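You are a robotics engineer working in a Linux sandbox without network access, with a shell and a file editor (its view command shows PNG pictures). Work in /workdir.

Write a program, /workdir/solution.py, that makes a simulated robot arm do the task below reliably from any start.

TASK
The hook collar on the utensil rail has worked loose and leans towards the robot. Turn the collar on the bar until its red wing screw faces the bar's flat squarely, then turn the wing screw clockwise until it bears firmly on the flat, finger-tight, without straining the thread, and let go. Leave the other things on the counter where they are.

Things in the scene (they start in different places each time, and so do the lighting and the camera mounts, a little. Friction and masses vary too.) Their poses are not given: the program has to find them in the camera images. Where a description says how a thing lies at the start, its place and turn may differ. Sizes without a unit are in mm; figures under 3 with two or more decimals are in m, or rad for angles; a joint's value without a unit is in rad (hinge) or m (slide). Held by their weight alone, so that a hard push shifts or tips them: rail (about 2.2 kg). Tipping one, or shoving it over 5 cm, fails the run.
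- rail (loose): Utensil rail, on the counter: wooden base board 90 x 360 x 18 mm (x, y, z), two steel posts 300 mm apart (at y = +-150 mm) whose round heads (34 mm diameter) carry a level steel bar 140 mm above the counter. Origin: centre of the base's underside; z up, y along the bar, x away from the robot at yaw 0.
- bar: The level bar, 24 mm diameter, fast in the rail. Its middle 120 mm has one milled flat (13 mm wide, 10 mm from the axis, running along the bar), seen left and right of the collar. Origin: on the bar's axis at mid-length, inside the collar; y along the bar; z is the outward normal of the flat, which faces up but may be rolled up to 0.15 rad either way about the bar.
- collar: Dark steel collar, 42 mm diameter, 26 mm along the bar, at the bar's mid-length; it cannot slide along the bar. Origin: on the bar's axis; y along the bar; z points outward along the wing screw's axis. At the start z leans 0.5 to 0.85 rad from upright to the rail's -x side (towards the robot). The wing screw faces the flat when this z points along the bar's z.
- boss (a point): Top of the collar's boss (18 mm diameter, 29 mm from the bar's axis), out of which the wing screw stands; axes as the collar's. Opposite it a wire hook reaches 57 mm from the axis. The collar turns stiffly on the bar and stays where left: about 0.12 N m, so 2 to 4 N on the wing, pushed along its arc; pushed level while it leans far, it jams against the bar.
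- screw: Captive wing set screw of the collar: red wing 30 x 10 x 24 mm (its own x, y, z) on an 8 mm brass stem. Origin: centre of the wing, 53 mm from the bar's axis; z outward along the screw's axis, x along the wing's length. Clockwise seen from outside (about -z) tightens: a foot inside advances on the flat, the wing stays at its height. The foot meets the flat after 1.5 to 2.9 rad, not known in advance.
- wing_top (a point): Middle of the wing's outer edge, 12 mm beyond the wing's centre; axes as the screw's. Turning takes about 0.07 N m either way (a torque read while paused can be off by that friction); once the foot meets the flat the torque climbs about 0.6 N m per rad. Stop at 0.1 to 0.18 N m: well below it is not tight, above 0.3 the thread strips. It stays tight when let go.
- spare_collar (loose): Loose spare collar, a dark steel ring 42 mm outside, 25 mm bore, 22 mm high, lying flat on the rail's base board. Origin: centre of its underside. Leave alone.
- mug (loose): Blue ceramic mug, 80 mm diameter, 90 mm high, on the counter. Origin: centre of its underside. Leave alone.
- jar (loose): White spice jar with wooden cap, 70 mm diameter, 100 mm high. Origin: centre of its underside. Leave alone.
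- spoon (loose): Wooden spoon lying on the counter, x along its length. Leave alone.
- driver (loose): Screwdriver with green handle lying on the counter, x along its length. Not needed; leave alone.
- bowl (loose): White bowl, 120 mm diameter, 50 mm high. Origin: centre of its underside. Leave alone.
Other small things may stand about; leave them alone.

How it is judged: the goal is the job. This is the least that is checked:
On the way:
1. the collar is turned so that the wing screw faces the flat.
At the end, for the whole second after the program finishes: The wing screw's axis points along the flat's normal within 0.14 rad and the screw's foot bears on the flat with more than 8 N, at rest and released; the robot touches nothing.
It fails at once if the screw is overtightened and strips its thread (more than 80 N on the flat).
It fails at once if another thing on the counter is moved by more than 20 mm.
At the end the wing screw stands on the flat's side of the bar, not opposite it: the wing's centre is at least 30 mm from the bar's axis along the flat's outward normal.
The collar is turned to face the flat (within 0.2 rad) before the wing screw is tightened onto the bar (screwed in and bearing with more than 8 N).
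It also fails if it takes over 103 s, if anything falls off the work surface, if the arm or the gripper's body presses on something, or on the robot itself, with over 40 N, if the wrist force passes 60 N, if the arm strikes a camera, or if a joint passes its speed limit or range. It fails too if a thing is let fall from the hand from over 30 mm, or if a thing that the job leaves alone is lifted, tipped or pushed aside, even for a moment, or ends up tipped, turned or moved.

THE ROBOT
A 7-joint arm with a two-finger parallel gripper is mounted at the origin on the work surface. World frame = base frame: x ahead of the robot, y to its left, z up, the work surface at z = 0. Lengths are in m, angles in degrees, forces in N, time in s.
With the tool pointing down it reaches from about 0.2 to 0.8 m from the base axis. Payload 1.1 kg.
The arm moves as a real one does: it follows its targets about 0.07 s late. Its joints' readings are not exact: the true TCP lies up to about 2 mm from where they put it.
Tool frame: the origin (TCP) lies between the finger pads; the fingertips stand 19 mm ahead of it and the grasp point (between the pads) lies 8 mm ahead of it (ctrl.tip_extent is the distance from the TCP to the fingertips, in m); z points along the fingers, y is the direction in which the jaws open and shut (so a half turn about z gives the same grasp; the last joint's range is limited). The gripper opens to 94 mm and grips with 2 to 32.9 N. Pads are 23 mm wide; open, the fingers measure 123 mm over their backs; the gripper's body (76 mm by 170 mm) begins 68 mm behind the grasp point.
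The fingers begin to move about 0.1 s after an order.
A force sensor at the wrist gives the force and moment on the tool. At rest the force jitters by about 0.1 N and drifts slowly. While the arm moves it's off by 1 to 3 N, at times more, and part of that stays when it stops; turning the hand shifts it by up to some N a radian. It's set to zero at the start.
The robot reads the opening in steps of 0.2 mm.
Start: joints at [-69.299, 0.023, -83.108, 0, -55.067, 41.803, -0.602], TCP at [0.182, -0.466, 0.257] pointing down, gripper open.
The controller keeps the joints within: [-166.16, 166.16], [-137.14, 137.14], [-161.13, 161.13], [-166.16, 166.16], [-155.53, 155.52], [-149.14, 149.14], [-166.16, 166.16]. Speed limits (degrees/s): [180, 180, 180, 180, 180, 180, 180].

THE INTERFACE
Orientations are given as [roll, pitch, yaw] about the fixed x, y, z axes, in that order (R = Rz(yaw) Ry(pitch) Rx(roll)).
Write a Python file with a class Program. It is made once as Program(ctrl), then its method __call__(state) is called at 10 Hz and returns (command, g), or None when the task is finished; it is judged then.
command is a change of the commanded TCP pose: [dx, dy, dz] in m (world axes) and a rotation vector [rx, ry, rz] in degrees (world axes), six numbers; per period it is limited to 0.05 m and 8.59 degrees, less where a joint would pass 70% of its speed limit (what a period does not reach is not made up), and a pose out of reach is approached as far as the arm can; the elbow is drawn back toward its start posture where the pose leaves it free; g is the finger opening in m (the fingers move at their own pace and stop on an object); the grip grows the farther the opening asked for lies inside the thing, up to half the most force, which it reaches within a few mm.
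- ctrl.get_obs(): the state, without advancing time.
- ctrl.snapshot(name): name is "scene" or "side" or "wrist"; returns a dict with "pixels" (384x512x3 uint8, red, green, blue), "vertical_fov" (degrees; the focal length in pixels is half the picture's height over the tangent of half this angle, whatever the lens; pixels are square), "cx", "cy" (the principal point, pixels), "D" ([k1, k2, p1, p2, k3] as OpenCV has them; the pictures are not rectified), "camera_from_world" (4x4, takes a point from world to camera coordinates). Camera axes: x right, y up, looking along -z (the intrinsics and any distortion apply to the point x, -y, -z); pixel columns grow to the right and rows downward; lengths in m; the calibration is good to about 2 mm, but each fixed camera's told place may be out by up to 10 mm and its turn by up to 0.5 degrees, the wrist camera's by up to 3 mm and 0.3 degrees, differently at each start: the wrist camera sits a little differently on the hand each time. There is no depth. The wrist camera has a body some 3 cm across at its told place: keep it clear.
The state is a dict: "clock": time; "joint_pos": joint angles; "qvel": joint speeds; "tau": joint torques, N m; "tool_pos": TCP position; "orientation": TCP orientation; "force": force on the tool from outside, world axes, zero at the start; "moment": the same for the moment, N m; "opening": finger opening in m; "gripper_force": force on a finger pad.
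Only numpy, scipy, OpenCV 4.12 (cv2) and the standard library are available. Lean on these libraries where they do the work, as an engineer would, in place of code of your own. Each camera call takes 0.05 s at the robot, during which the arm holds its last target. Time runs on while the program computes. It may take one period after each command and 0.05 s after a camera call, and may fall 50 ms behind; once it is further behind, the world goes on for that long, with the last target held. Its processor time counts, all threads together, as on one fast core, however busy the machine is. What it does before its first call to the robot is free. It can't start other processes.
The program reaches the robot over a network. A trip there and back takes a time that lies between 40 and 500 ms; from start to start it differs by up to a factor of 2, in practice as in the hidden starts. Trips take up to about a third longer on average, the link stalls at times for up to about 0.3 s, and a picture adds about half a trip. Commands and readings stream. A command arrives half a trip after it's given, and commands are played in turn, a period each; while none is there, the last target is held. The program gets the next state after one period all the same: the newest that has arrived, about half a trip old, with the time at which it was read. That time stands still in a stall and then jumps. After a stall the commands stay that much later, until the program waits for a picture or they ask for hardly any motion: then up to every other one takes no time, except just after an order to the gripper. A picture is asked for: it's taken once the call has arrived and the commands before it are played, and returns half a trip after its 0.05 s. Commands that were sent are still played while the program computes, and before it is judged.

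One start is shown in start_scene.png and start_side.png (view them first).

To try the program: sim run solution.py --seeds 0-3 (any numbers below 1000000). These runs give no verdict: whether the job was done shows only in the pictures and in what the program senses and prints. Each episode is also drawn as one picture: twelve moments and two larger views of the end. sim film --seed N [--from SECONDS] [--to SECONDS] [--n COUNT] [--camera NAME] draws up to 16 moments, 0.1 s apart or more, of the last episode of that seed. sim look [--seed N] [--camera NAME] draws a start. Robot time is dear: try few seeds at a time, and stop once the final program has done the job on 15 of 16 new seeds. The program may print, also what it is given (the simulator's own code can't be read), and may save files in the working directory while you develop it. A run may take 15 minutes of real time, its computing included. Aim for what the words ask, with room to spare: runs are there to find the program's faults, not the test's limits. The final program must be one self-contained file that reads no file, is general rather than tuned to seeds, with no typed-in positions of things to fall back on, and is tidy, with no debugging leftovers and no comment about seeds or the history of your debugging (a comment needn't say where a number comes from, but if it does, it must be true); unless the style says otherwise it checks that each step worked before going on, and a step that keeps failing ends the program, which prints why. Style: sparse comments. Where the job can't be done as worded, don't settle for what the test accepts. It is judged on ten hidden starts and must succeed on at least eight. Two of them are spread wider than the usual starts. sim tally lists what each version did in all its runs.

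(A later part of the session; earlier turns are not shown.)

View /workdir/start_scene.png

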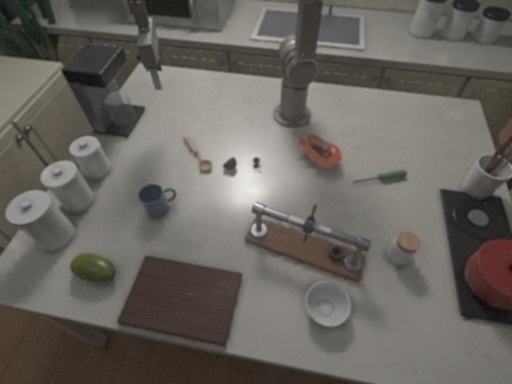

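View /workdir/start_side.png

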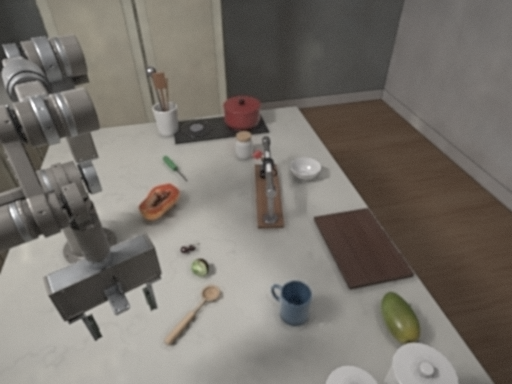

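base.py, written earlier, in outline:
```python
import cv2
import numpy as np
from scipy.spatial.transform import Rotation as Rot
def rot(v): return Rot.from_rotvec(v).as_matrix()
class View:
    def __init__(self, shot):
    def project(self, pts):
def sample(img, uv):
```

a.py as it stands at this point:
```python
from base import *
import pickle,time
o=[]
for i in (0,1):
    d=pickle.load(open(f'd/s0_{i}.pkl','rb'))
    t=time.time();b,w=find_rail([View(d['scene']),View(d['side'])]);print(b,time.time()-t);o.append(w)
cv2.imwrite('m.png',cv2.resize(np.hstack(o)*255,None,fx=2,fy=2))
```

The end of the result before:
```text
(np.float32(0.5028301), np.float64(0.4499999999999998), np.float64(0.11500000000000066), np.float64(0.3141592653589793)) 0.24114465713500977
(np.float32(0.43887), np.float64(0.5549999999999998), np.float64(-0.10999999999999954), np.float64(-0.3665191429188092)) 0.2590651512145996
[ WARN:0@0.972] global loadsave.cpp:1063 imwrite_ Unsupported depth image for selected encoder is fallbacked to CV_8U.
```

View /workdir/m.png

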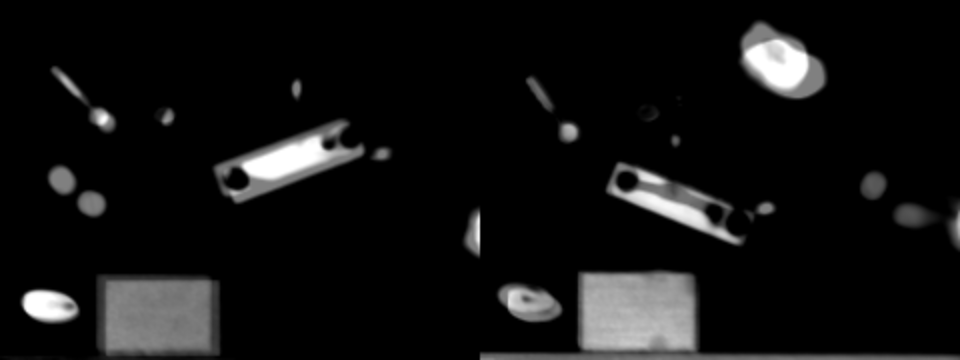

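```bash
cd /workdir; cat base.py > p1.py; cat >> p1.py <<'E'
import pickle
DOWN=np.array([[-1.,0,0],[0,1,0],[0,0,-1]])
class Program:
    def __init__(s,ctrl):
        s.c=ctrl; s.st=ctrl.get_obs(); s.p=s.st['tool_pos'].copy(); s.R=Rot.from_euler('xyz',s.st['orientation'],degrees=True).as_matrix()
        s.g=0.094; s.job=s.run(); s.log=[]; s.shots=[]
    def __call__(s,st):
        s.st=st; s.log.append((st,s.p.copy(),s.R.copy()))
        return next(s.job,None)
    def step(s,p,R):
        c=np.r_[p-s.p,np.degrees(Rot.from_matrix(R@s.R.T).as_rotvec())]; s.p,s.R=p,R
        return c,s.g
    def move(s,p,R,v=0.25,w=0.9):
        p0,R0=s.p,s.R; rv=Rot.from_matrix(R@R0.T).as_rotvec()
        n=int(np.ceil(15*max(np.linalg.norm(p-p0)/v,np.linalg.norm(rv)/w)))+2
        for k in range(1,n+1):
            a=k/n;a=a*a*(3-2*a)
            yield s.step(p0+a*(p-p0),rot(a*rv)@R0)
    def hold(s,n):
        for _ in range(n): yield s.step(s.p,s.R)
    def run(s):
        fx=[s.c.snapshot(n) for n in('scene','side')]
        (sc,x,y,yaw),_=find_rail([View(f) for f in fx]); print(sc,x,y,yaw)
        C=np.array([x,y,BAR_Z]); Rr=rot(yaw*Z)
        yield from s.move(s.p+[0,0,0.06],s.R)
        cam=np.array([-0.067,-0.0124,-0.1325])
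        for tilt,spin,d in [(0,0,0.27),(0,0,0.22),(0.3,0,0.23),(-0.35,0,0.25),(-0.6,0,0.25),(0,1.4,0.24),(0,0,0.24),(0,-1.4,0.24),(0,0,0.24)]:
            A=Rr@rot(tilt*Y); R=A@rot(spin*Z)@DOWN
            eye=C+A@Z*d
            p=eye-R@cam+R@X*0.02
            yield from s.move(p,R)
            yield from s.hold(3)
            sh=s.c.snapshot('wrist'); o=s.c.get_obs()
            yield from s.hold(1)
            s.shots.append((sh,o,s.p,s.R))
            print(tilt,spin,round(o['clock'],2),o['joint_pos'].round(1),(o['tool_pos']-p).round(4),o['force'].round(2),o['moment'].round(3))
        pickle.dump(dict(fx=fx,shots=s.shots,log=s.log,rail=(x,y,yaw)),open(f'/workdir/d/s1_{x:.3f}_{y:.3f}.pkl','wb'))
E
sim run p1.py --seeds 0-2; ls d
```

```text
seed 0: ran (25.18 s)
  peaks (forces smoothed over 0.04 s; joint_speed as a share of its limit): {'wrist_N': 0.81, 'joint_speed': 0.37}
  printed:
    0.43887 0.5549999999999998 -0.10999999999999954 -0.3665191429188092
    0 0 4.7 [ -8.6  -2.8 -83.3   0.  -56.7  42.8  12.3] [0.0001 0.0001 0.0007] [-1.29 -0.16 -0.54] [-0.015  0.041 -0.007]
    0 0 5.92 [ -8.6  -2.4 -88.9  -0.1 -55.2  38.3  12.3] [-0.     -0.0003  0.0003] [-1.02 -0.09 -0.23] [-0.01  0.04 -0.01]
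    0.3 0 7.33 [-11.5  17.4 -65.3   3.  -55.9  58.4  10.3] [-0.     -0.0003 -0.0011] [-1.04 -0.16 -0.01] [-0.069 -0.112 -0.008]
    -0.35 0 9.25 [  -2.4  -25.9 -111.5   -6.5  -54.7   20.5   19.3] [ 0.0002 -0.0005  0.002 ] [-1.26 -0.36 -0.22] [ 0.049  0.233 -0.014]
    -0.6 0 10.58 [   6.3  -41.3 -129.8  -17.2  -53.3    8.    31.5] [-0.0003  0.0001 -0.0003] [-0.77 -0.4  -0.61] [ 0.103  0.329 -0.017]
    0 1.4 14.01 [-20.3   5.  -79.3   0.1 -53.1  42.6 -79.5] [-0.0001 -0.0003  0.0009] [-1.56 -1.61 -0.08] [-0.074  0.053 -0.022]
    0 0 17.25 [ -8.6  -2.7 -86.7  -0.  -55.8  40.   12.3] [ 0.0004 -0.0004  0.0009] [-1.2  -0.27  0.01] [-0.018  0.031  0.007]
    0 -1.4 20.47 [ -3.1  13.8 -70.3  -0.1 -49.7  46.3  98.1] [-0.0001 -0.0005  0.0008] [ 0.47 -0.3  -0.18] [ 0.008 -0.028  0.009]
    0 0 23.68 [ -8.6  -2.7 -86.7  -0.1 -55.8  40.1  12.3] [ 0.0003 -0.0009  0.0009] [-1.45 -0.26 -0.04] [-0.024  0.045  0.   ]
seed 1: ran (25.66 s, 0.07 s of it while the program computed)
  peaks (forces smoothed over 0.04 s; joint_speed as a share of its limit): {'wrist_N': 0.84, 'joint_speed': 0.31}
  printed:
    0.5028301 0.4499999999999998 0.11500000000000066 0.3141592653589793
    0 0 5.33 [ 14.5 -20.  -97.    0.  -64.1  38.8  -3.5] [-0.     -0.0001  0.0008] [0.23 1.27 0.1 ] [-0.004  0.007 -0.022]
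    0 0 6.53 [  14.5  -20.  -103.1    0.   -62.4   34.4   -3.5] [-0.0001 -0.0002  0.0005] [-0.08  1.32 -0.1 ] [ 0.003  0.008 -0.026]
    0.3 0 7.94 [ 15.5   0.9 -82.4  -0.8 -62.7  51.2  -2.7] [ 0.     -0.0004 -0.0004] [0.84 1.09 0.19] [ 0.045 -0.156 -0.019]
    -0.35 0 9.83 [  11.7  -47.6 -122.8    2.1  -65.3   19.2   -6.1] [ 0.0004 -0.0004  0.0023] [0.02 1.23 0.61] [-0.066  0.201 -0.017]
    -0.6 0 11.13 [   5.   -70.2 -139.6    7.5  -70.8    6.2  -12.5] [-0.0004 -0.0007 -0.001 ] [0.18 1.32 0.45] [-0.086  0.309 -0.02 ]
    0 1.4 14.53 [  2.6  -7.9 -91.4   0.1 -57.3  39.2 -95.6] [-0.     -0.0003  0.0007] [-0.82  1.74 -0.08] [-0.008 -0.002 -0.02 ]
    0 0 17.74 [  14.5  -20.1 -100.8   -0.   -62.9   36.3   -3.5] [ 0.0004 -0.0005  0.001 ] [ 0.38  1.73 -0.14] [-0.003 -0.001 -0.026]
    0 -1.4 20.95 [ 24.6  -5.6 -89.4  -0.1 -57.   39.3  86.8] [-0.0001 -0.0005  0.0007] [ 0.09 -0.4   0.11] [0.001 0.003 0.003]
    0 0 24.15 [ 1.450e+01 -2.010e+01 -1.007e+02 -1.000e-01 -6.300e+01  3.620e+01
     -3.500e+00] [ 0.0005 -0.001   0.001 ] [ 0.31  1.29 -0.09] [-0.005  0.013 -0.02 ]
seed 2: ran (26.57 s, 0.08 s of it while the program computed)
  peaks (forces smoothed over 0.04 s; joint_speed as a share of its limit): {'wrist_N': 0.8, 'joint_speed': 0.39}
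  printed:
    0.5603776 0.6099999999999998 -0.009999999999999454 -0.3141592653589793
    0 0 5.62 [  2.5   5.  -75.9  -0.1 -53.6  45.4  20.5] [ 0.     -0.0003  0.0008] [-0.2  -0.06  0.24] [-0.017  0.007  0.012]
    0 0 6.89 [  2.5   5.4 -81.4  -0.1 -52.2  40.9  20.5] [-0.0001 -0.0004  0.0003] [-0.02  0.    0.04] [-0.005  0.009  0.001]
    0.3 0 8.26 [ -1.8  24.8 -56.8   5.1 -52.6  62.4  17.6] [-0.0004 -0.     -0.0022] [ 0.02  0.14 -0.13] [-0.056 -0.149  0.016]
    -0.35 0 10.24 [  11.1  -15.9 -104.4  -10.   -51.1   22.7   30.5] [ 0.0004 -0.0005  0.0026] [-0.08 -0.37 -0.09] [0.055 0.195 0.001]
    -0.6 0 11.6 [  21.1  -27.5 -122.3  -24.4  -48.6   11.    46.6] [-0.0005 -0.     -0.0009] [-0.3   0.03  0.1 ] [0.096 0.301 0.006]
    0 1.4 15.09 [ -8.9  10.5 -73.7   0.1 -51.2  44.6 -71.1] [ 0.0002 -0.0004  0.0009] [-0.71  0.6  -0.1 ] [-0.019  0.002  0.007]
    0 0 18.44 [  2.5   5.2 -79.2  -0.1 -52.9  42.6  20.5] [ 0.0001 -0.0006  0.0009] [0.17 0.41 0.53] [-0.002  0.008  0.011]
    0 -1.4 21.75 [ 6.200e+00  2.280e+01 -6.010e+01 -1.000e-01 -4.610e+01  5.100e+01
      1.044e+02] [-0.0001 -0.0005  0.0009] [-0.26 -0.47  0.09] [ 0.001 -0.008 -0.007]
    0 0 25.03 [  2.5   5.1 -79.3  -0.1 -52.7  42.8  20.5] [ 0.0003 -0.0009  0.0009] [ 0.04 -0.14  0.08] [-0.004  0.003 -0.001]
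seed 0 drawn, picture: /workdir/pics/film_5_0.png
seed 1 drawn, picture: /workdir/pics/film_5_1.png
seed 2 drawn, picture: /workdir/pics/film_5_2.png
3 run
s0_0.pkl
s0_1.pkl
s1_0.450_0.115.pkl
s1_0.555_-0.110.pkl
s1_0.610_-0.010.pkl
```

```bash
cd /workdir; cat > a.py <<'E'
from base import *
import pickle,glob
for k,f in enumerate(sorted(glob.glob('d/s1*'))):
    d=pickle.load(open(f,'rb'))
    im=[s[0]['pixels'][...,::-1] for s in d['shots']]
    cv2.imwrite(f'm{k}.png',np.vstack([np.hstack(im[i:i+3]) for i in (0,3,6)]))
E
python3 a.py
```

View /workdir/m0.png

View /workdir/m1.png

View /workdir/pics/film_5_1.png

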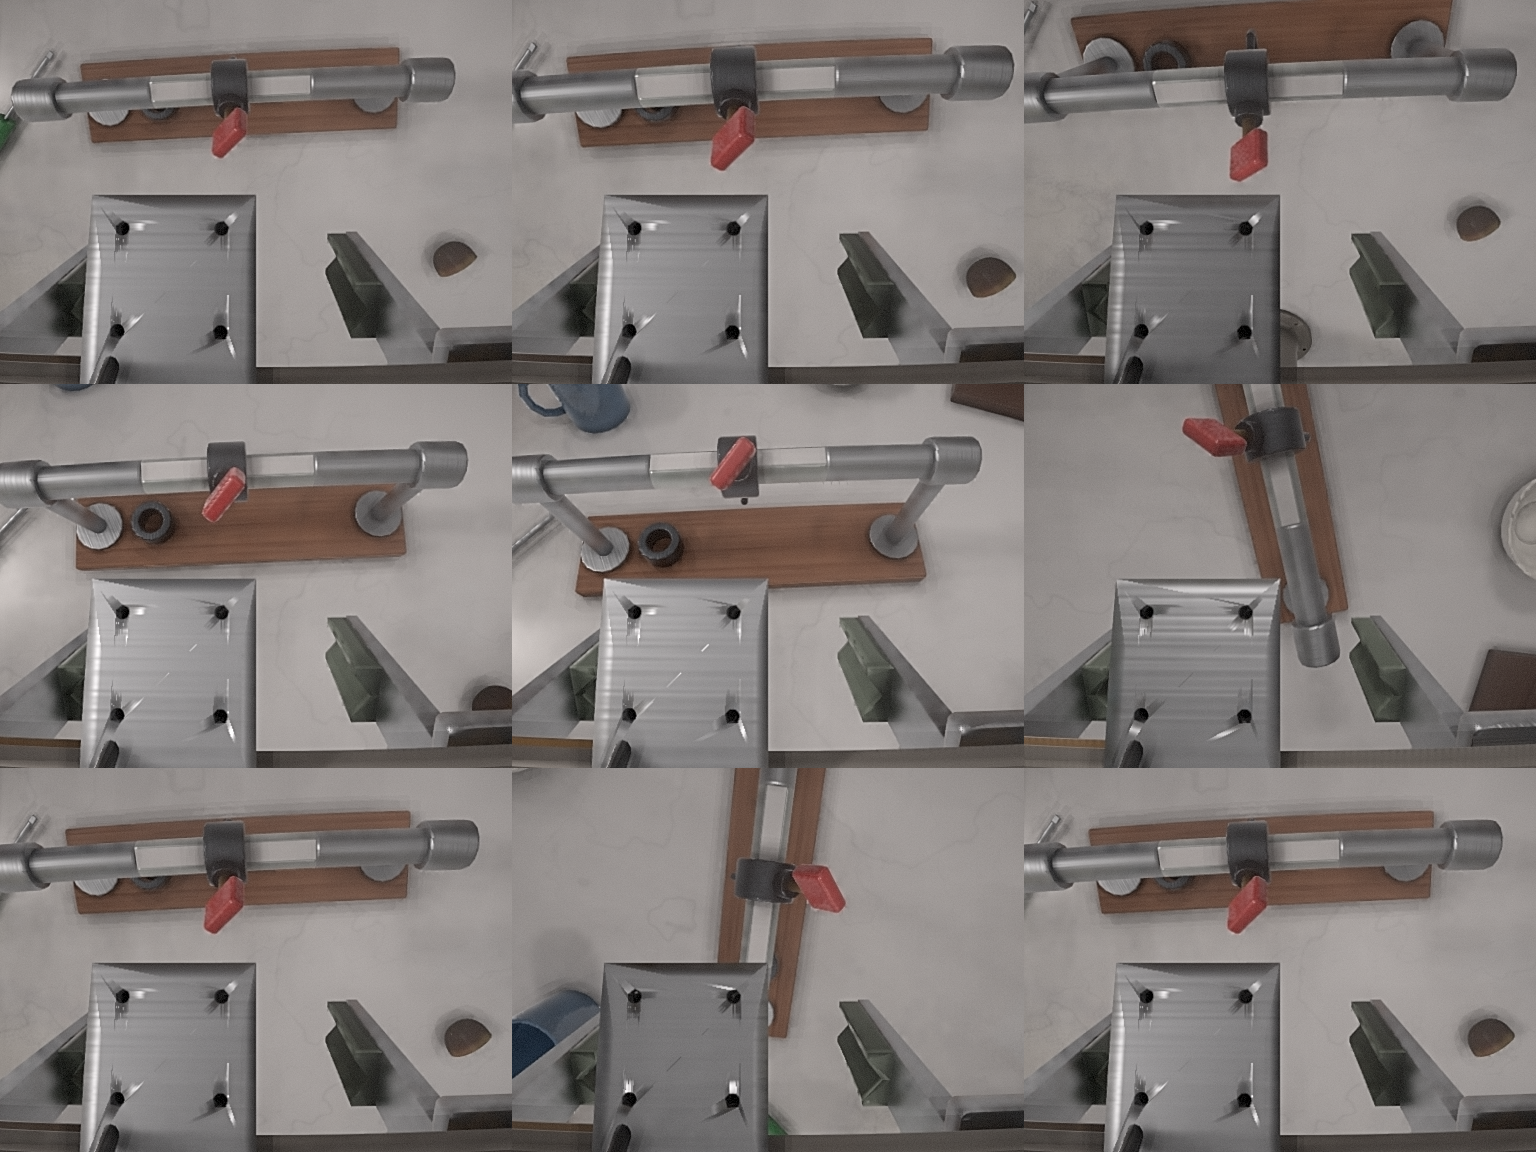

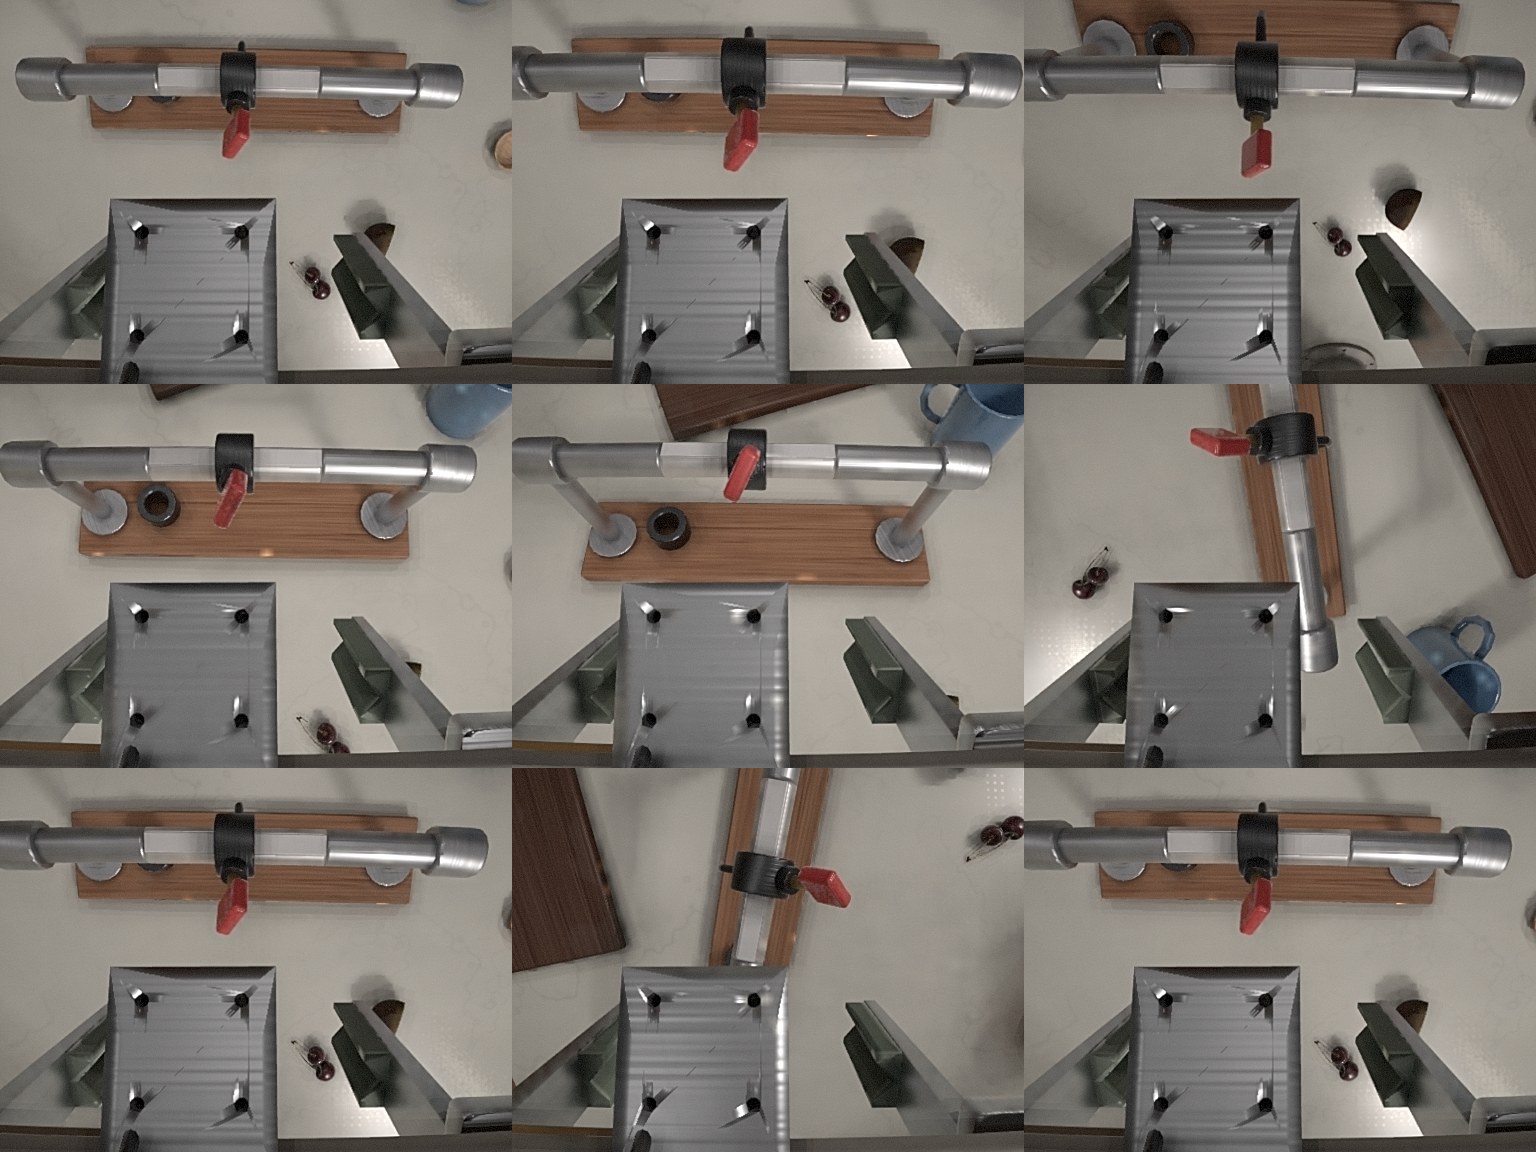

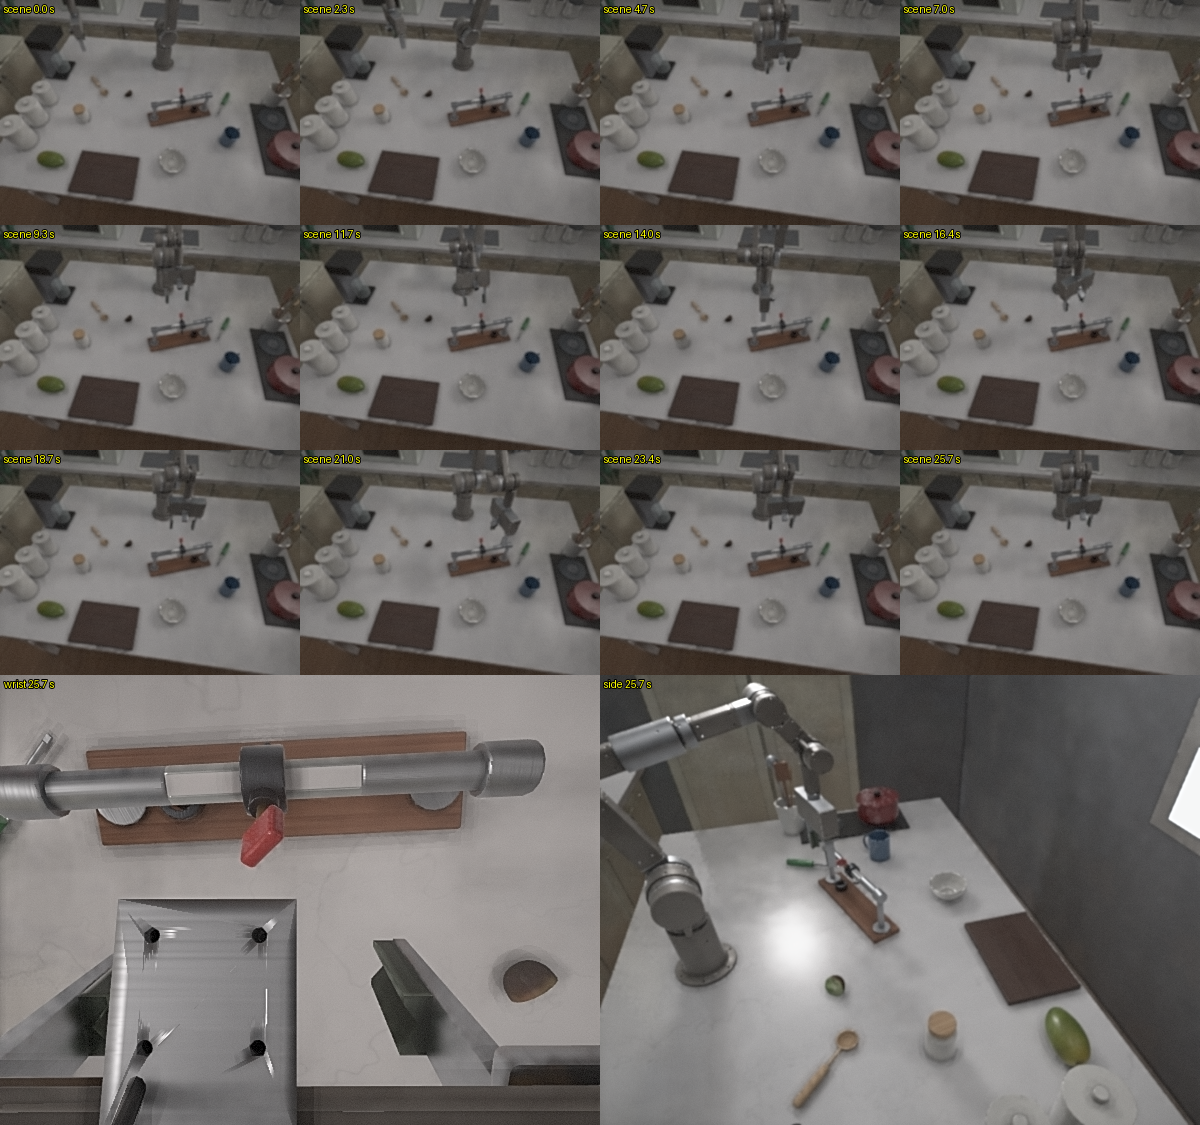

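```bash
cd /workdir; cat > a.py <<'E'
from base import *
import pickle,glob
rows=[]
for k,f in enumerate(sorted(glob.glob('d/s1*'))):
    d=pickle.load(open(f,'rb'))
    rows.append(np.hstack([cv2.resize(d['shots'][i][0]['pixels'][30:190,110:350,::-1],None,fx=3,fy=3,interpolation=cv2.INTER_CUBIC) for i in (1,3)]))
cv2.imwrite(f'm.png',np.vstack(rows))
E
python3 a.py
```

View /workdir/m.png

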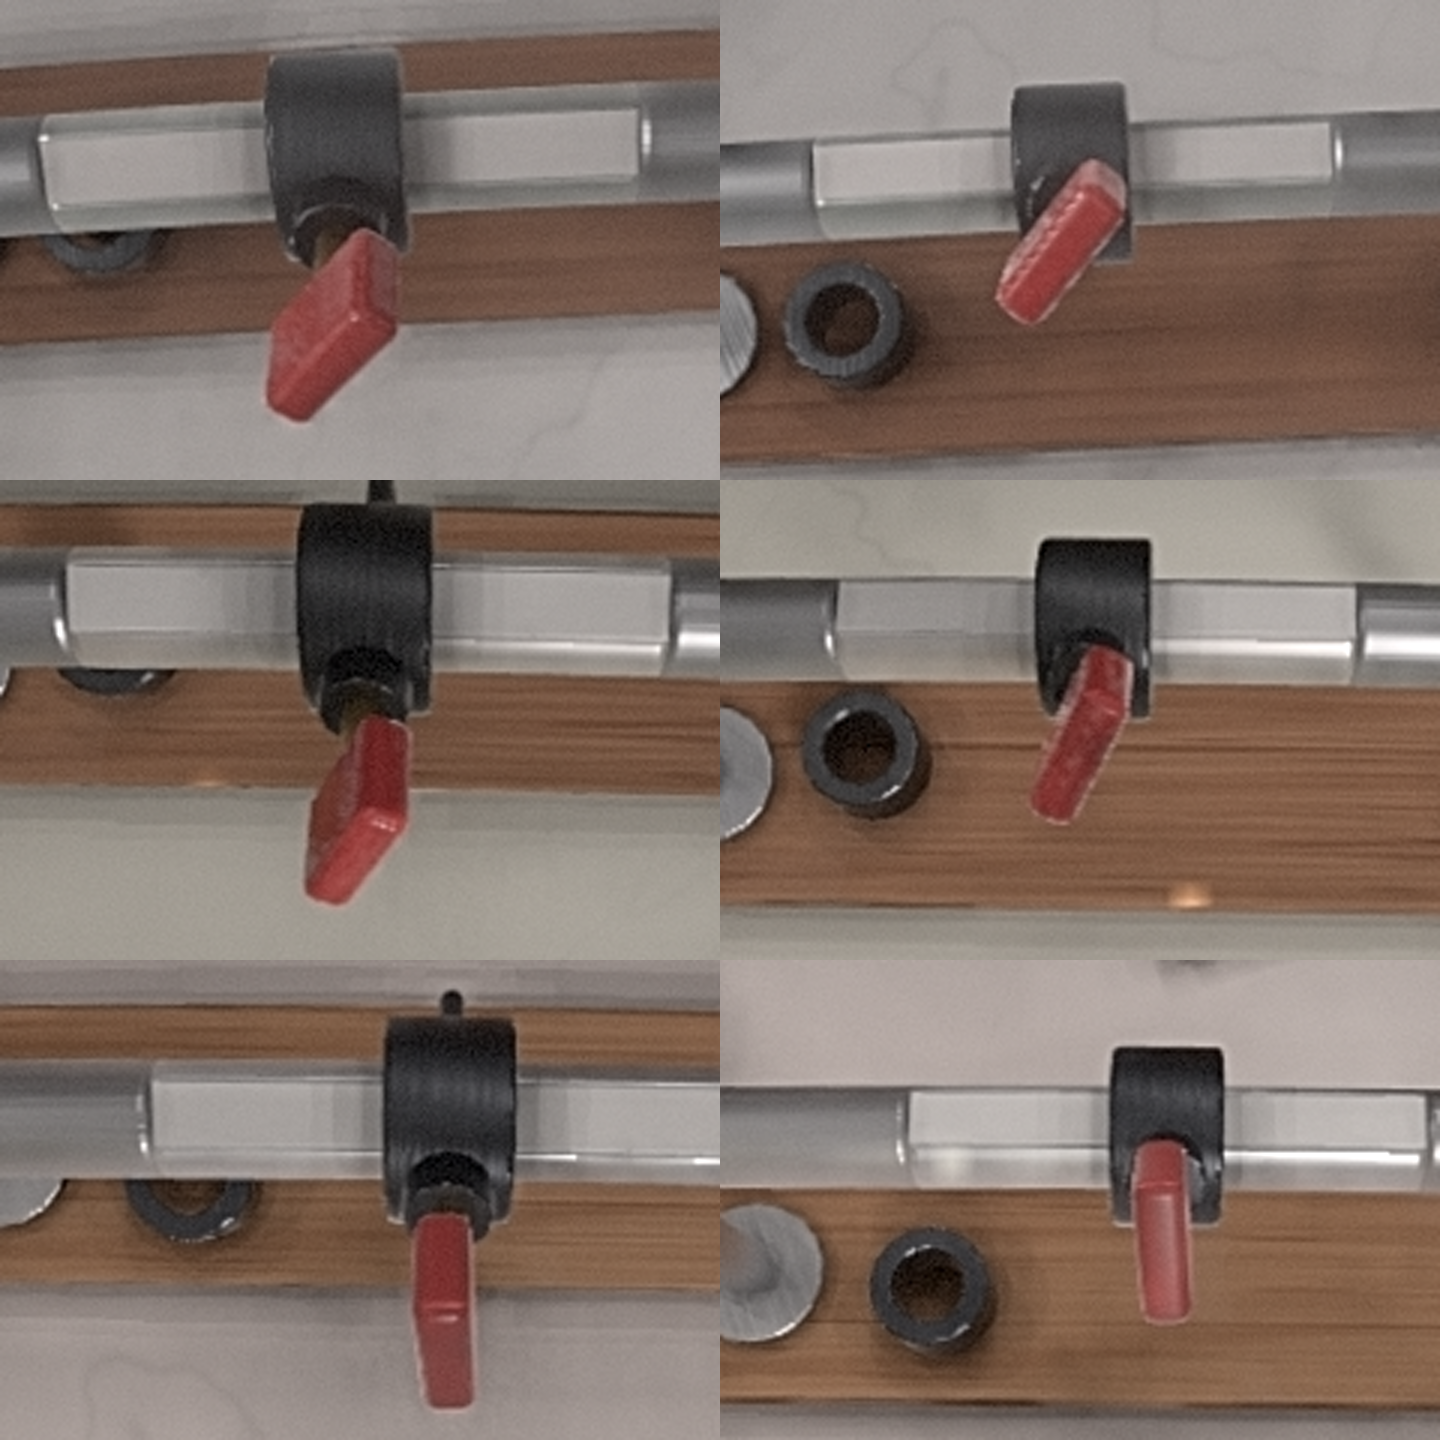

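```bash
cd /workdir; cat > vis.py <<'E'
from base import *
from scipy.optimize import least_squares
from scipy.ndimage import gaussian_filter1d
from itertools import product

BAR_R, FLAT_H, FLAT_W = 0.012, 0.010, 0.0066
WING_R=0.053
WING_HALF=np.array([0.015,0.005,0.012]); ROUND=0.002
BOARD=np.array([0.045,0.18,0.018])
CORNERS=np.array(list(product((-1,1),repeat=3)))*(WING_HALF-ROUND)
ang=np.linspace(0,2*np.pi,24,endpoint=False)
DIRS=np.c_[np.cos(ang),np.sin(ang)]
def Rz(a): c,s=np.cos(a),np.sin(a); return np.array([[c,-s,0],[s,c,0],[0,0,1]])
def Ry(a): c,s=np.cos(a),np.sin(a); return np.array([[c,0,s],[0,1,0],[-s,0,c]])

class WView(View):
    def __init__(s,shot):
        super().__init__(shot)
        r,g,b=s.rgb.transpose(2,0,1)
        s.warm=r-b; s.red=r-2*g+b; s.grey=(r+g+b)/3
        s.outline=None; s.edges=None
    def cam(s,P):
        # pose of rail frame in corrected camera
        dR=rot(P[9:12])
        return dR@s.R@Rz(P[3]), dR@(s.R@P[:3]+s.t)+P[6:9]
    def proj(s,cam,pts):
        p=pts@cam[0].T+cam[1]
        xy = p[..., :2] / p[..., 2:]
        r2 = (xy**2).sum(-1, keepdims=True)
        return xy*(1+s.D[0]*r2)*s.f+s.c

def wing_pts(P): return (CORNERS@Rz(P[5]).T+WING_R*Z)@Ry(P[4]).T

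def find_wing(v,P):
    cam=v.cam(P); uv=v.proj(cam,wing_pts(P)).mean(0)
    red=cv2.GaussianBlur(v.red,(0,0),0.8); grey=cv2.GaussianBlur(v.grey,(0,0),0.8)
    n,lab,st,cen=cv2.connectedComponentsWithStats((red>0.45*grey+12).astype(np.uint8))
    ok=[i for i in range(1,n) if st[i,4]>120 and np.linalg.norm(cen[i]-uv)<60]
    if not ok: return None
    i=min(ok,key=lambda i:np.linalg.norm(cen[i]-uv))
    level=np.median(red[lab==i])
    x,y,w,h=st[i,:4]; x0,y0=max(x-10,0),max(y-10,0)
    k=4
    crop=cv2.resize(red[y0:y+h+10,x0:x+w+10],None,fx=k,fy=k,interpolation=cv2.INTER_CUBIC)
    cs,_=cv2.findContours((crop>0.5*level+4).astype(np.uint8),cv2.RETR_EXTERNAL,cv2.CHAIN_APPROX_SIMPLE)
    c=max(cs,key=cv2.contourArea)[:,0]
    c=(c+0.5)/k-0.5+[x0,y0]
    return (c@DIRS.T).max(0)

def model_edges(v,cam):
    eye=-cam[0].T@cam[1]
    pts,along,out,kind=[],[],[],[]
    for s in(-1,1):
        z=BOARD[2]-BAR_Z if s*eye[0]<BOARD[0] else -BAR_Z
        for y in np.linspace(-0.16,0.16,11):
            pts.append([s*BOARD[0],y,z]);along.append(Y);out.append(s*X);kind.append(0)
        z=BOARD[2]-BAR_Z if s*eye[1]<BOARD[1] else -BAR_Z
        for x in(-0.036,-0.028,0.028,0.036):
            pts.append([x,s*BOARD[1],z]);along.append(X);out.append(s*Y);kind.append(0)
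        a=np.arctan2(eye[0],eye[2])+s*np.arccos(BAR_R/np.hypot(eye[0],eye[2]))
        n=np.array([np.sin(a),0,np.cos(a)])
        for y in np.r_[-0.1:-0.019:0.01,0.02:0.101:0.01]:
            pts.append(BAR_R*n+y*Y);along.append(Y);out.append(-n);kind.append(1)
    return map(np.array,(pts,along,out,kind))

def find_edges(v,P,reach,bar):
    cam=v.cam(P)
    pts,along,out,kind=model_edges(v,cam)
    uv=v.proj(cam,pts)
    t=v.proj(cam,pts+along*1e-3)-uv; t/=np.linalg.norm(t,axis=1,keepdims=True)
    n=t[:,::-1]*[1,-1]; n*=np.sign(((v.proj(cam,pts+out*1e-3)-uv)*n).sum(1))[:,None]
    d=np.arange(-reach-2,reach+2.01,0.25); w=np.arange(-3,4.)
    g=uv[:,None,None]+n[:,None,None]*d[None,:,None,None]+t[:,None,None]*w[None,None,:,None]
    prof=sample(v.warm,g.reshape(len(uv),-1,2)).reshape(g.shape[:3]).mean(2)
    fall=-gaussian_filter1d(prof,4,axis=1,order=1)[:,8:-8]*4
    i=fall.argmax(1); pk=fall.max(1)
    inside=((g>0)&(g<[511,383])).all((1,2,3))
    ok=inside&(pk>5)&(i>0)&(i<fall.shape[1]-1)&((kind==0)|bar)
    off=d[8:-8][i]
    return pts[ok],n[ok],((uv*n).sum(1)+off)[ok],kind[ok]

def residuals(P,views,P0,sig):
    r=[(P-P0)/sig]
    W=wing_pts(P)
    for v in views:
        cam=v.cam(P)
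        pts,n,m,kind=v.edges
        r.append(((v.proj(cam,pts)*n).sum(1)-m+np.where(kind,P[13],P[14]))/np.where(kind,0.5,1.0))
        if v.outline is not None:
            depth=(cam[0]@W.mean(0)+cam[1])[2]
            r.append(((v.proj(cam,W)@DIRS.T).max(0)+ROUND*v.f/depth+P[12]-v.outline)/0.5)
    return np.concatenate(r)
SIG=np.array([.05,.05,.002,.2,1,10,.002,.002,.002,.003,.003,.003,.5,.3,.5])
def fit(views,P):
    P=P.copy();P0=P.copy();P0[2]=BAR_Z;P0[6:]=0
    def solve(P,vs,f=1): return least_squares(residuals,P,args=(vs,P0,SIG),x_scale=np.minimum(SIG,0.1),loss='soft_l1',f_scale=f,max_nfev=12,ftol=1e-3).x
    for v in views: v.outline=None; v.edges=find_edges(v,P,20,False)
    P=solve(P,views[:1],2)
    for v in views: v.outline=find_wing(v,P); v.edges=find_edges(v,P,8,False)
    def cost(lean,spin):
        Q=P.copy();Q[4:6]=lean,spin;W=wing_pts(Q);c=0
        for v in views:
            if v.outline is not None:
                e=(v.proj(v.cam(Q),W)@DIRS.T).max(0)-v.outline
                c+=np.var(e[:12]+e[12:])
        return c
    P[5]=min(np.radians(np.arange(-90,90,10)),key=lambda s:cost(P[4],s))
    P=solve(P,views)
    for reach in(5,3):
        for v in views: v.edges=find_edges(v,P,reach,True)
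        P=solve(P,views)
    return P
E
cat > a.py <<'E'
from vis import *
import pickle,glob,time
np.set_printoptions(precision=4,suppress=True,linewidth=200)
for k,f in enumerate(sorted(glob.glob('d/s1*'))):
    d=pickle.load(open(f,'rb'))
    vs=[WView(s[0]) for s in d['shots']]
    P=np.zeros(15);P[:5]=d['rail'][0],d['rail'][1],BAR_Z,d['rail'][2],-0.68
    for sub in ([0,1,2,3],[0,2,3,5],[0,2,3,7],[0,2,3,5,7],range(9)):
        t=time.time();Q=fit([vs[i] for i in sub],P);print(Q,round(time.time()-t,2))
    ims=[]
    for v in vs:
        cam=v.cam(Q);pts,n,m,kind=v.edges
        e=(v.proj(cam,pts)*n).sum(1)-m
        W=wing_pts(Q);ew=(v.proj(cam,W)@DIRS.T).max(0)+ROUND*v.f/(cam[0]@W.mean(0)+cam[1])[2]+Q[12]-v.outline
        print('   board',(kind==0).sum(),np.median(abs(e[kind==0])).round(2),'bar',[( (sel:=(kind==1)&(pts[:,0]*s>0)).sum(),np.median(e[sel]).round(2) if sel.any() else None) for s in(-1,1)],'wing',ew.std().round(2),(ew@DIRS/12).round(2))
        im=cv2.resize(v.rgb[:200,:,::-1].astype(np.uint8),None,fx=2,fy=2,interpolation=cv2.INTER_CUBIC)
        for p,ee in zip(v.proj(cam,pts),e): cv2.circle(im,tuple(((p+.5)*2).astype(int)),2,(0,255,0) if abs(ee)<1 else (0,0,255),-1)
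        cv2.polylines(im,[cv2.convexHull(((v.proj(cam,W)+.5)*2).astype(np.int32))],True,(255,255,0))
        ims.append(im)
    cv2.imwrite(f'm{k}.png',np.vstack([np.hstack(ims[i:i+2]) for i in (0,2,4,6)]))
E
python3 a.py | sed 's/np.int64//g;s/np.float64//g'
```

View /workdir/m0.png

```text
[ 0.4444  0.1377  0.1409  0.3582 -0.664  -0.7395 -0.      0.0029  0.0047 -0.0024  0.0046 -0.0017 -1.9784 -0.3763 -0.2101] 0.3
[ 0.4414  0.134   0.1407  0.3589 -0.6575 -0.7325 -0.002   0.0003  0.0029  0.001   0.0022 -0.0015 -2.2113 -0.332  -0.3535] 0.37
[ 0.4419  0.1338  0.1406  0.3599 -0.6584 -0.7344 -0.0024  0.0008  0.0025  0.0008  0.0022 -0.0007 -2.0826 -0.3004 -0.5451] 0.26
[ 0.4418  0.1339  0.1406  0.3583 -0.6566 -0.7311 -0.0018  0.0004  0.0021 -0.0006  0.0005 -0.0026 -2.1958 -0.2633 -0.5431] 0.31
[ 0.4419  0.1337  0.1409  0.3575 -0.6508 -0.7341 -0.0022  0.0002  0.0016 -0.0022  0.0024 -0.0032 -2.1612 -0.2522 -0.8   ] 0.51
   board 24 0.51 bar [((7), (0.25)), ((18), (0.24))] wing 0.67 [0.02 0.05]
   board 24 0.53 bar [((7), (0.25)), ((18), (0.25))] wing 0.99 [ 0.35 -0.02]
   board 3 0.28 bar [((0), None), ((5), (0.47))] wing 0.77 [-0.   -0.51]
   board 15 1.28 bar [((18), (0.46)), ((0), None)] wing 1.49 [ 0.24 -1.67]
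   board 17 1.73 bar [((0), None), ((0), None)] wing 0.81 [-0.05  0.78]
   board 12 0.53 bar [((10), (0.26)), ((10), (-0.01))] wing 1.29 [0.4  1.03]
   board 22 0.52 bar [((7), (0.25)), ((18), (0.25))] wing 0.78 [0.15 0.13]
   board 15 1.02 bar [((10), (-0.01)), ((9), (0.25))] wing 0.68 [-0.02 -0.48]
   board 22 0.64 bar [((7), (0.24)), ((18), (0.24))] wing 0.87 [ 0.16 -0.16]
[ 0.561  -0.0959  0.1419 -0.388  -0.825  -0.4392 -0.     -0.0025  0.0012 -0.0014  0.0005 -0.0035 -2.1416 -0.2115 -0.8133] 0.36
[ 0.5645 -0.0963  0.1419 -0.3879 -0.825  -0.4412  0.001   0.0004  0.0024 -0.0019 -0.0005 -0.0034 -2.1194 -0.1318 -0.7299] 0.34
[ 0.5646 -0.0959  0.142  -0.3885 -0.8256 -0.4352  0.0015  0.0004  0.002  -0.0023 -0.0004 -0.0042 -2.1162 -0.1324 -0.752 ] 0.3
[ 0.5644 -0.0961  0.1419 -0.3877 -0.8247 -0.4411  0.0013  0.0007  0.0025 -0.0004 -0.001  -0.0034 -2.1449 -0.1417 -0.6882] 0.34
[ 0.5645 -0.0961  0.1424 -0.3937 -0.8245 -0.4445  0.0014  0.0004  0.0024 -0.0017  0.0006 -0.0095 -2.2012 -0.136  -0.8045] 0.61
   board 26 0.66 bar [((12), (0.05)), ((18), (0.03))] wing 0.61 [-0.61 -0.01]
   board 24 0.74 bar [((11), (0.04)), ((18), (0.13))] wing 0.59 [-0.18 -0.14]
   board 2 0.44 bar [((0), None), ((9), (0.68))] wing 1.66 [-1.06 -0.02]
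   board 16 1.1 bar [((16), (0.16)), ((0), None)] wing 0.68 [0.69 0.12]
   board 24 1.42 bar [((0), None), ((0), None)] wing 0.99 [0.87 0.52]
   board 14 0.92 bar [((10), (0.14)), ((11), (-0.14))] wing 0.73 [-0.07 -0.56]
   board 26 0.69 bar [((11), (0.17)), ((18), (0.11))] wing 0.49 [-0.12 -0.24]
   board 11 0.59 bar [((11), (0.14)), ((9), (-0.1))] wing 0.51 [-0.28 -0.29]
   board 26 0.63 bar [((11), (0.16)), ((18), (0.12))] wing 0.49 [-0.15 -0.32]
[ 0.6039 -0.0074  0.1416 -0.3286 -0.7606  0.075   0.     -0.0043  0.0044 -0.0001  0.0059  0.001  -1.7242 -0.2984 -0.2418] 0.33
[ 0.6084 -0.009   0.1418 -0.3286 -0.7628  0.0721 -0.     -0.0003  0.0065 -0.0011  0.0053  0.001  -1.5883 -0.2614 -0.106 ] 0.32
[ 0.6086 -0.0087  0.142  -0.3285 -0.7671  0.069   0.0004 -0.0004  0.0068 -0.0014  0.005   0.001  -1.5993 -0.2915 -0.0972] 0.31
[ 0.6084 -0.0088  0.142  -0.3287 -0.7644  0.0691  0.0004 -0.0001  0.0069  0.0004  0.0041  0.0005 -1.5997 -0.3033 -0.0543] 0.32
[ 0.6084 -0.0088  0.1422 -0.3309 -0.7598  0.0717  0.0002  0.      0.0059 -0.0007  0.0057 -0.0014 -1.6917 -0.2611 -0.3271] 0.57
   board 28 0.26 bar [((11), (0.23)), ((18), (0.01))] wing 0.44 [-0.11  0.05]
   board 26 0.26 bar [((10), (0.24)), ((18), (0.36))] wing 0.45 [-0.09  0.08]
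   board 7 0.69 bar [((0), None), ((10), (0.48))] wing 0.83 [0.02 0.73]
   board 15 0.56 bar [((18), (0.21)), ((0), None)] wing 0.37 [0.1 0.1]
   board 23 1.2 bar [((0), None), ((0), None)] wing 0.89 [0.81 0.85]
   board 15 0.68 bar [((9), (0.24)), ((11), (0.0))] wing 0.55 [-0.18 -0.27]
   board 28 0.27 bar [((11), (0.23)), ((18), (0.25))] wing 0.51 [-0.12  0.19]
   board 14 0.49 bar [((7), (0.26)), ((11), (0.22))] wing 0.66 [-0.11 -0.52]
   board 28 0.27 bar [((11), (0.23)), ((18), (0.24))] wing 0.51 [-0.12  0.01]
```

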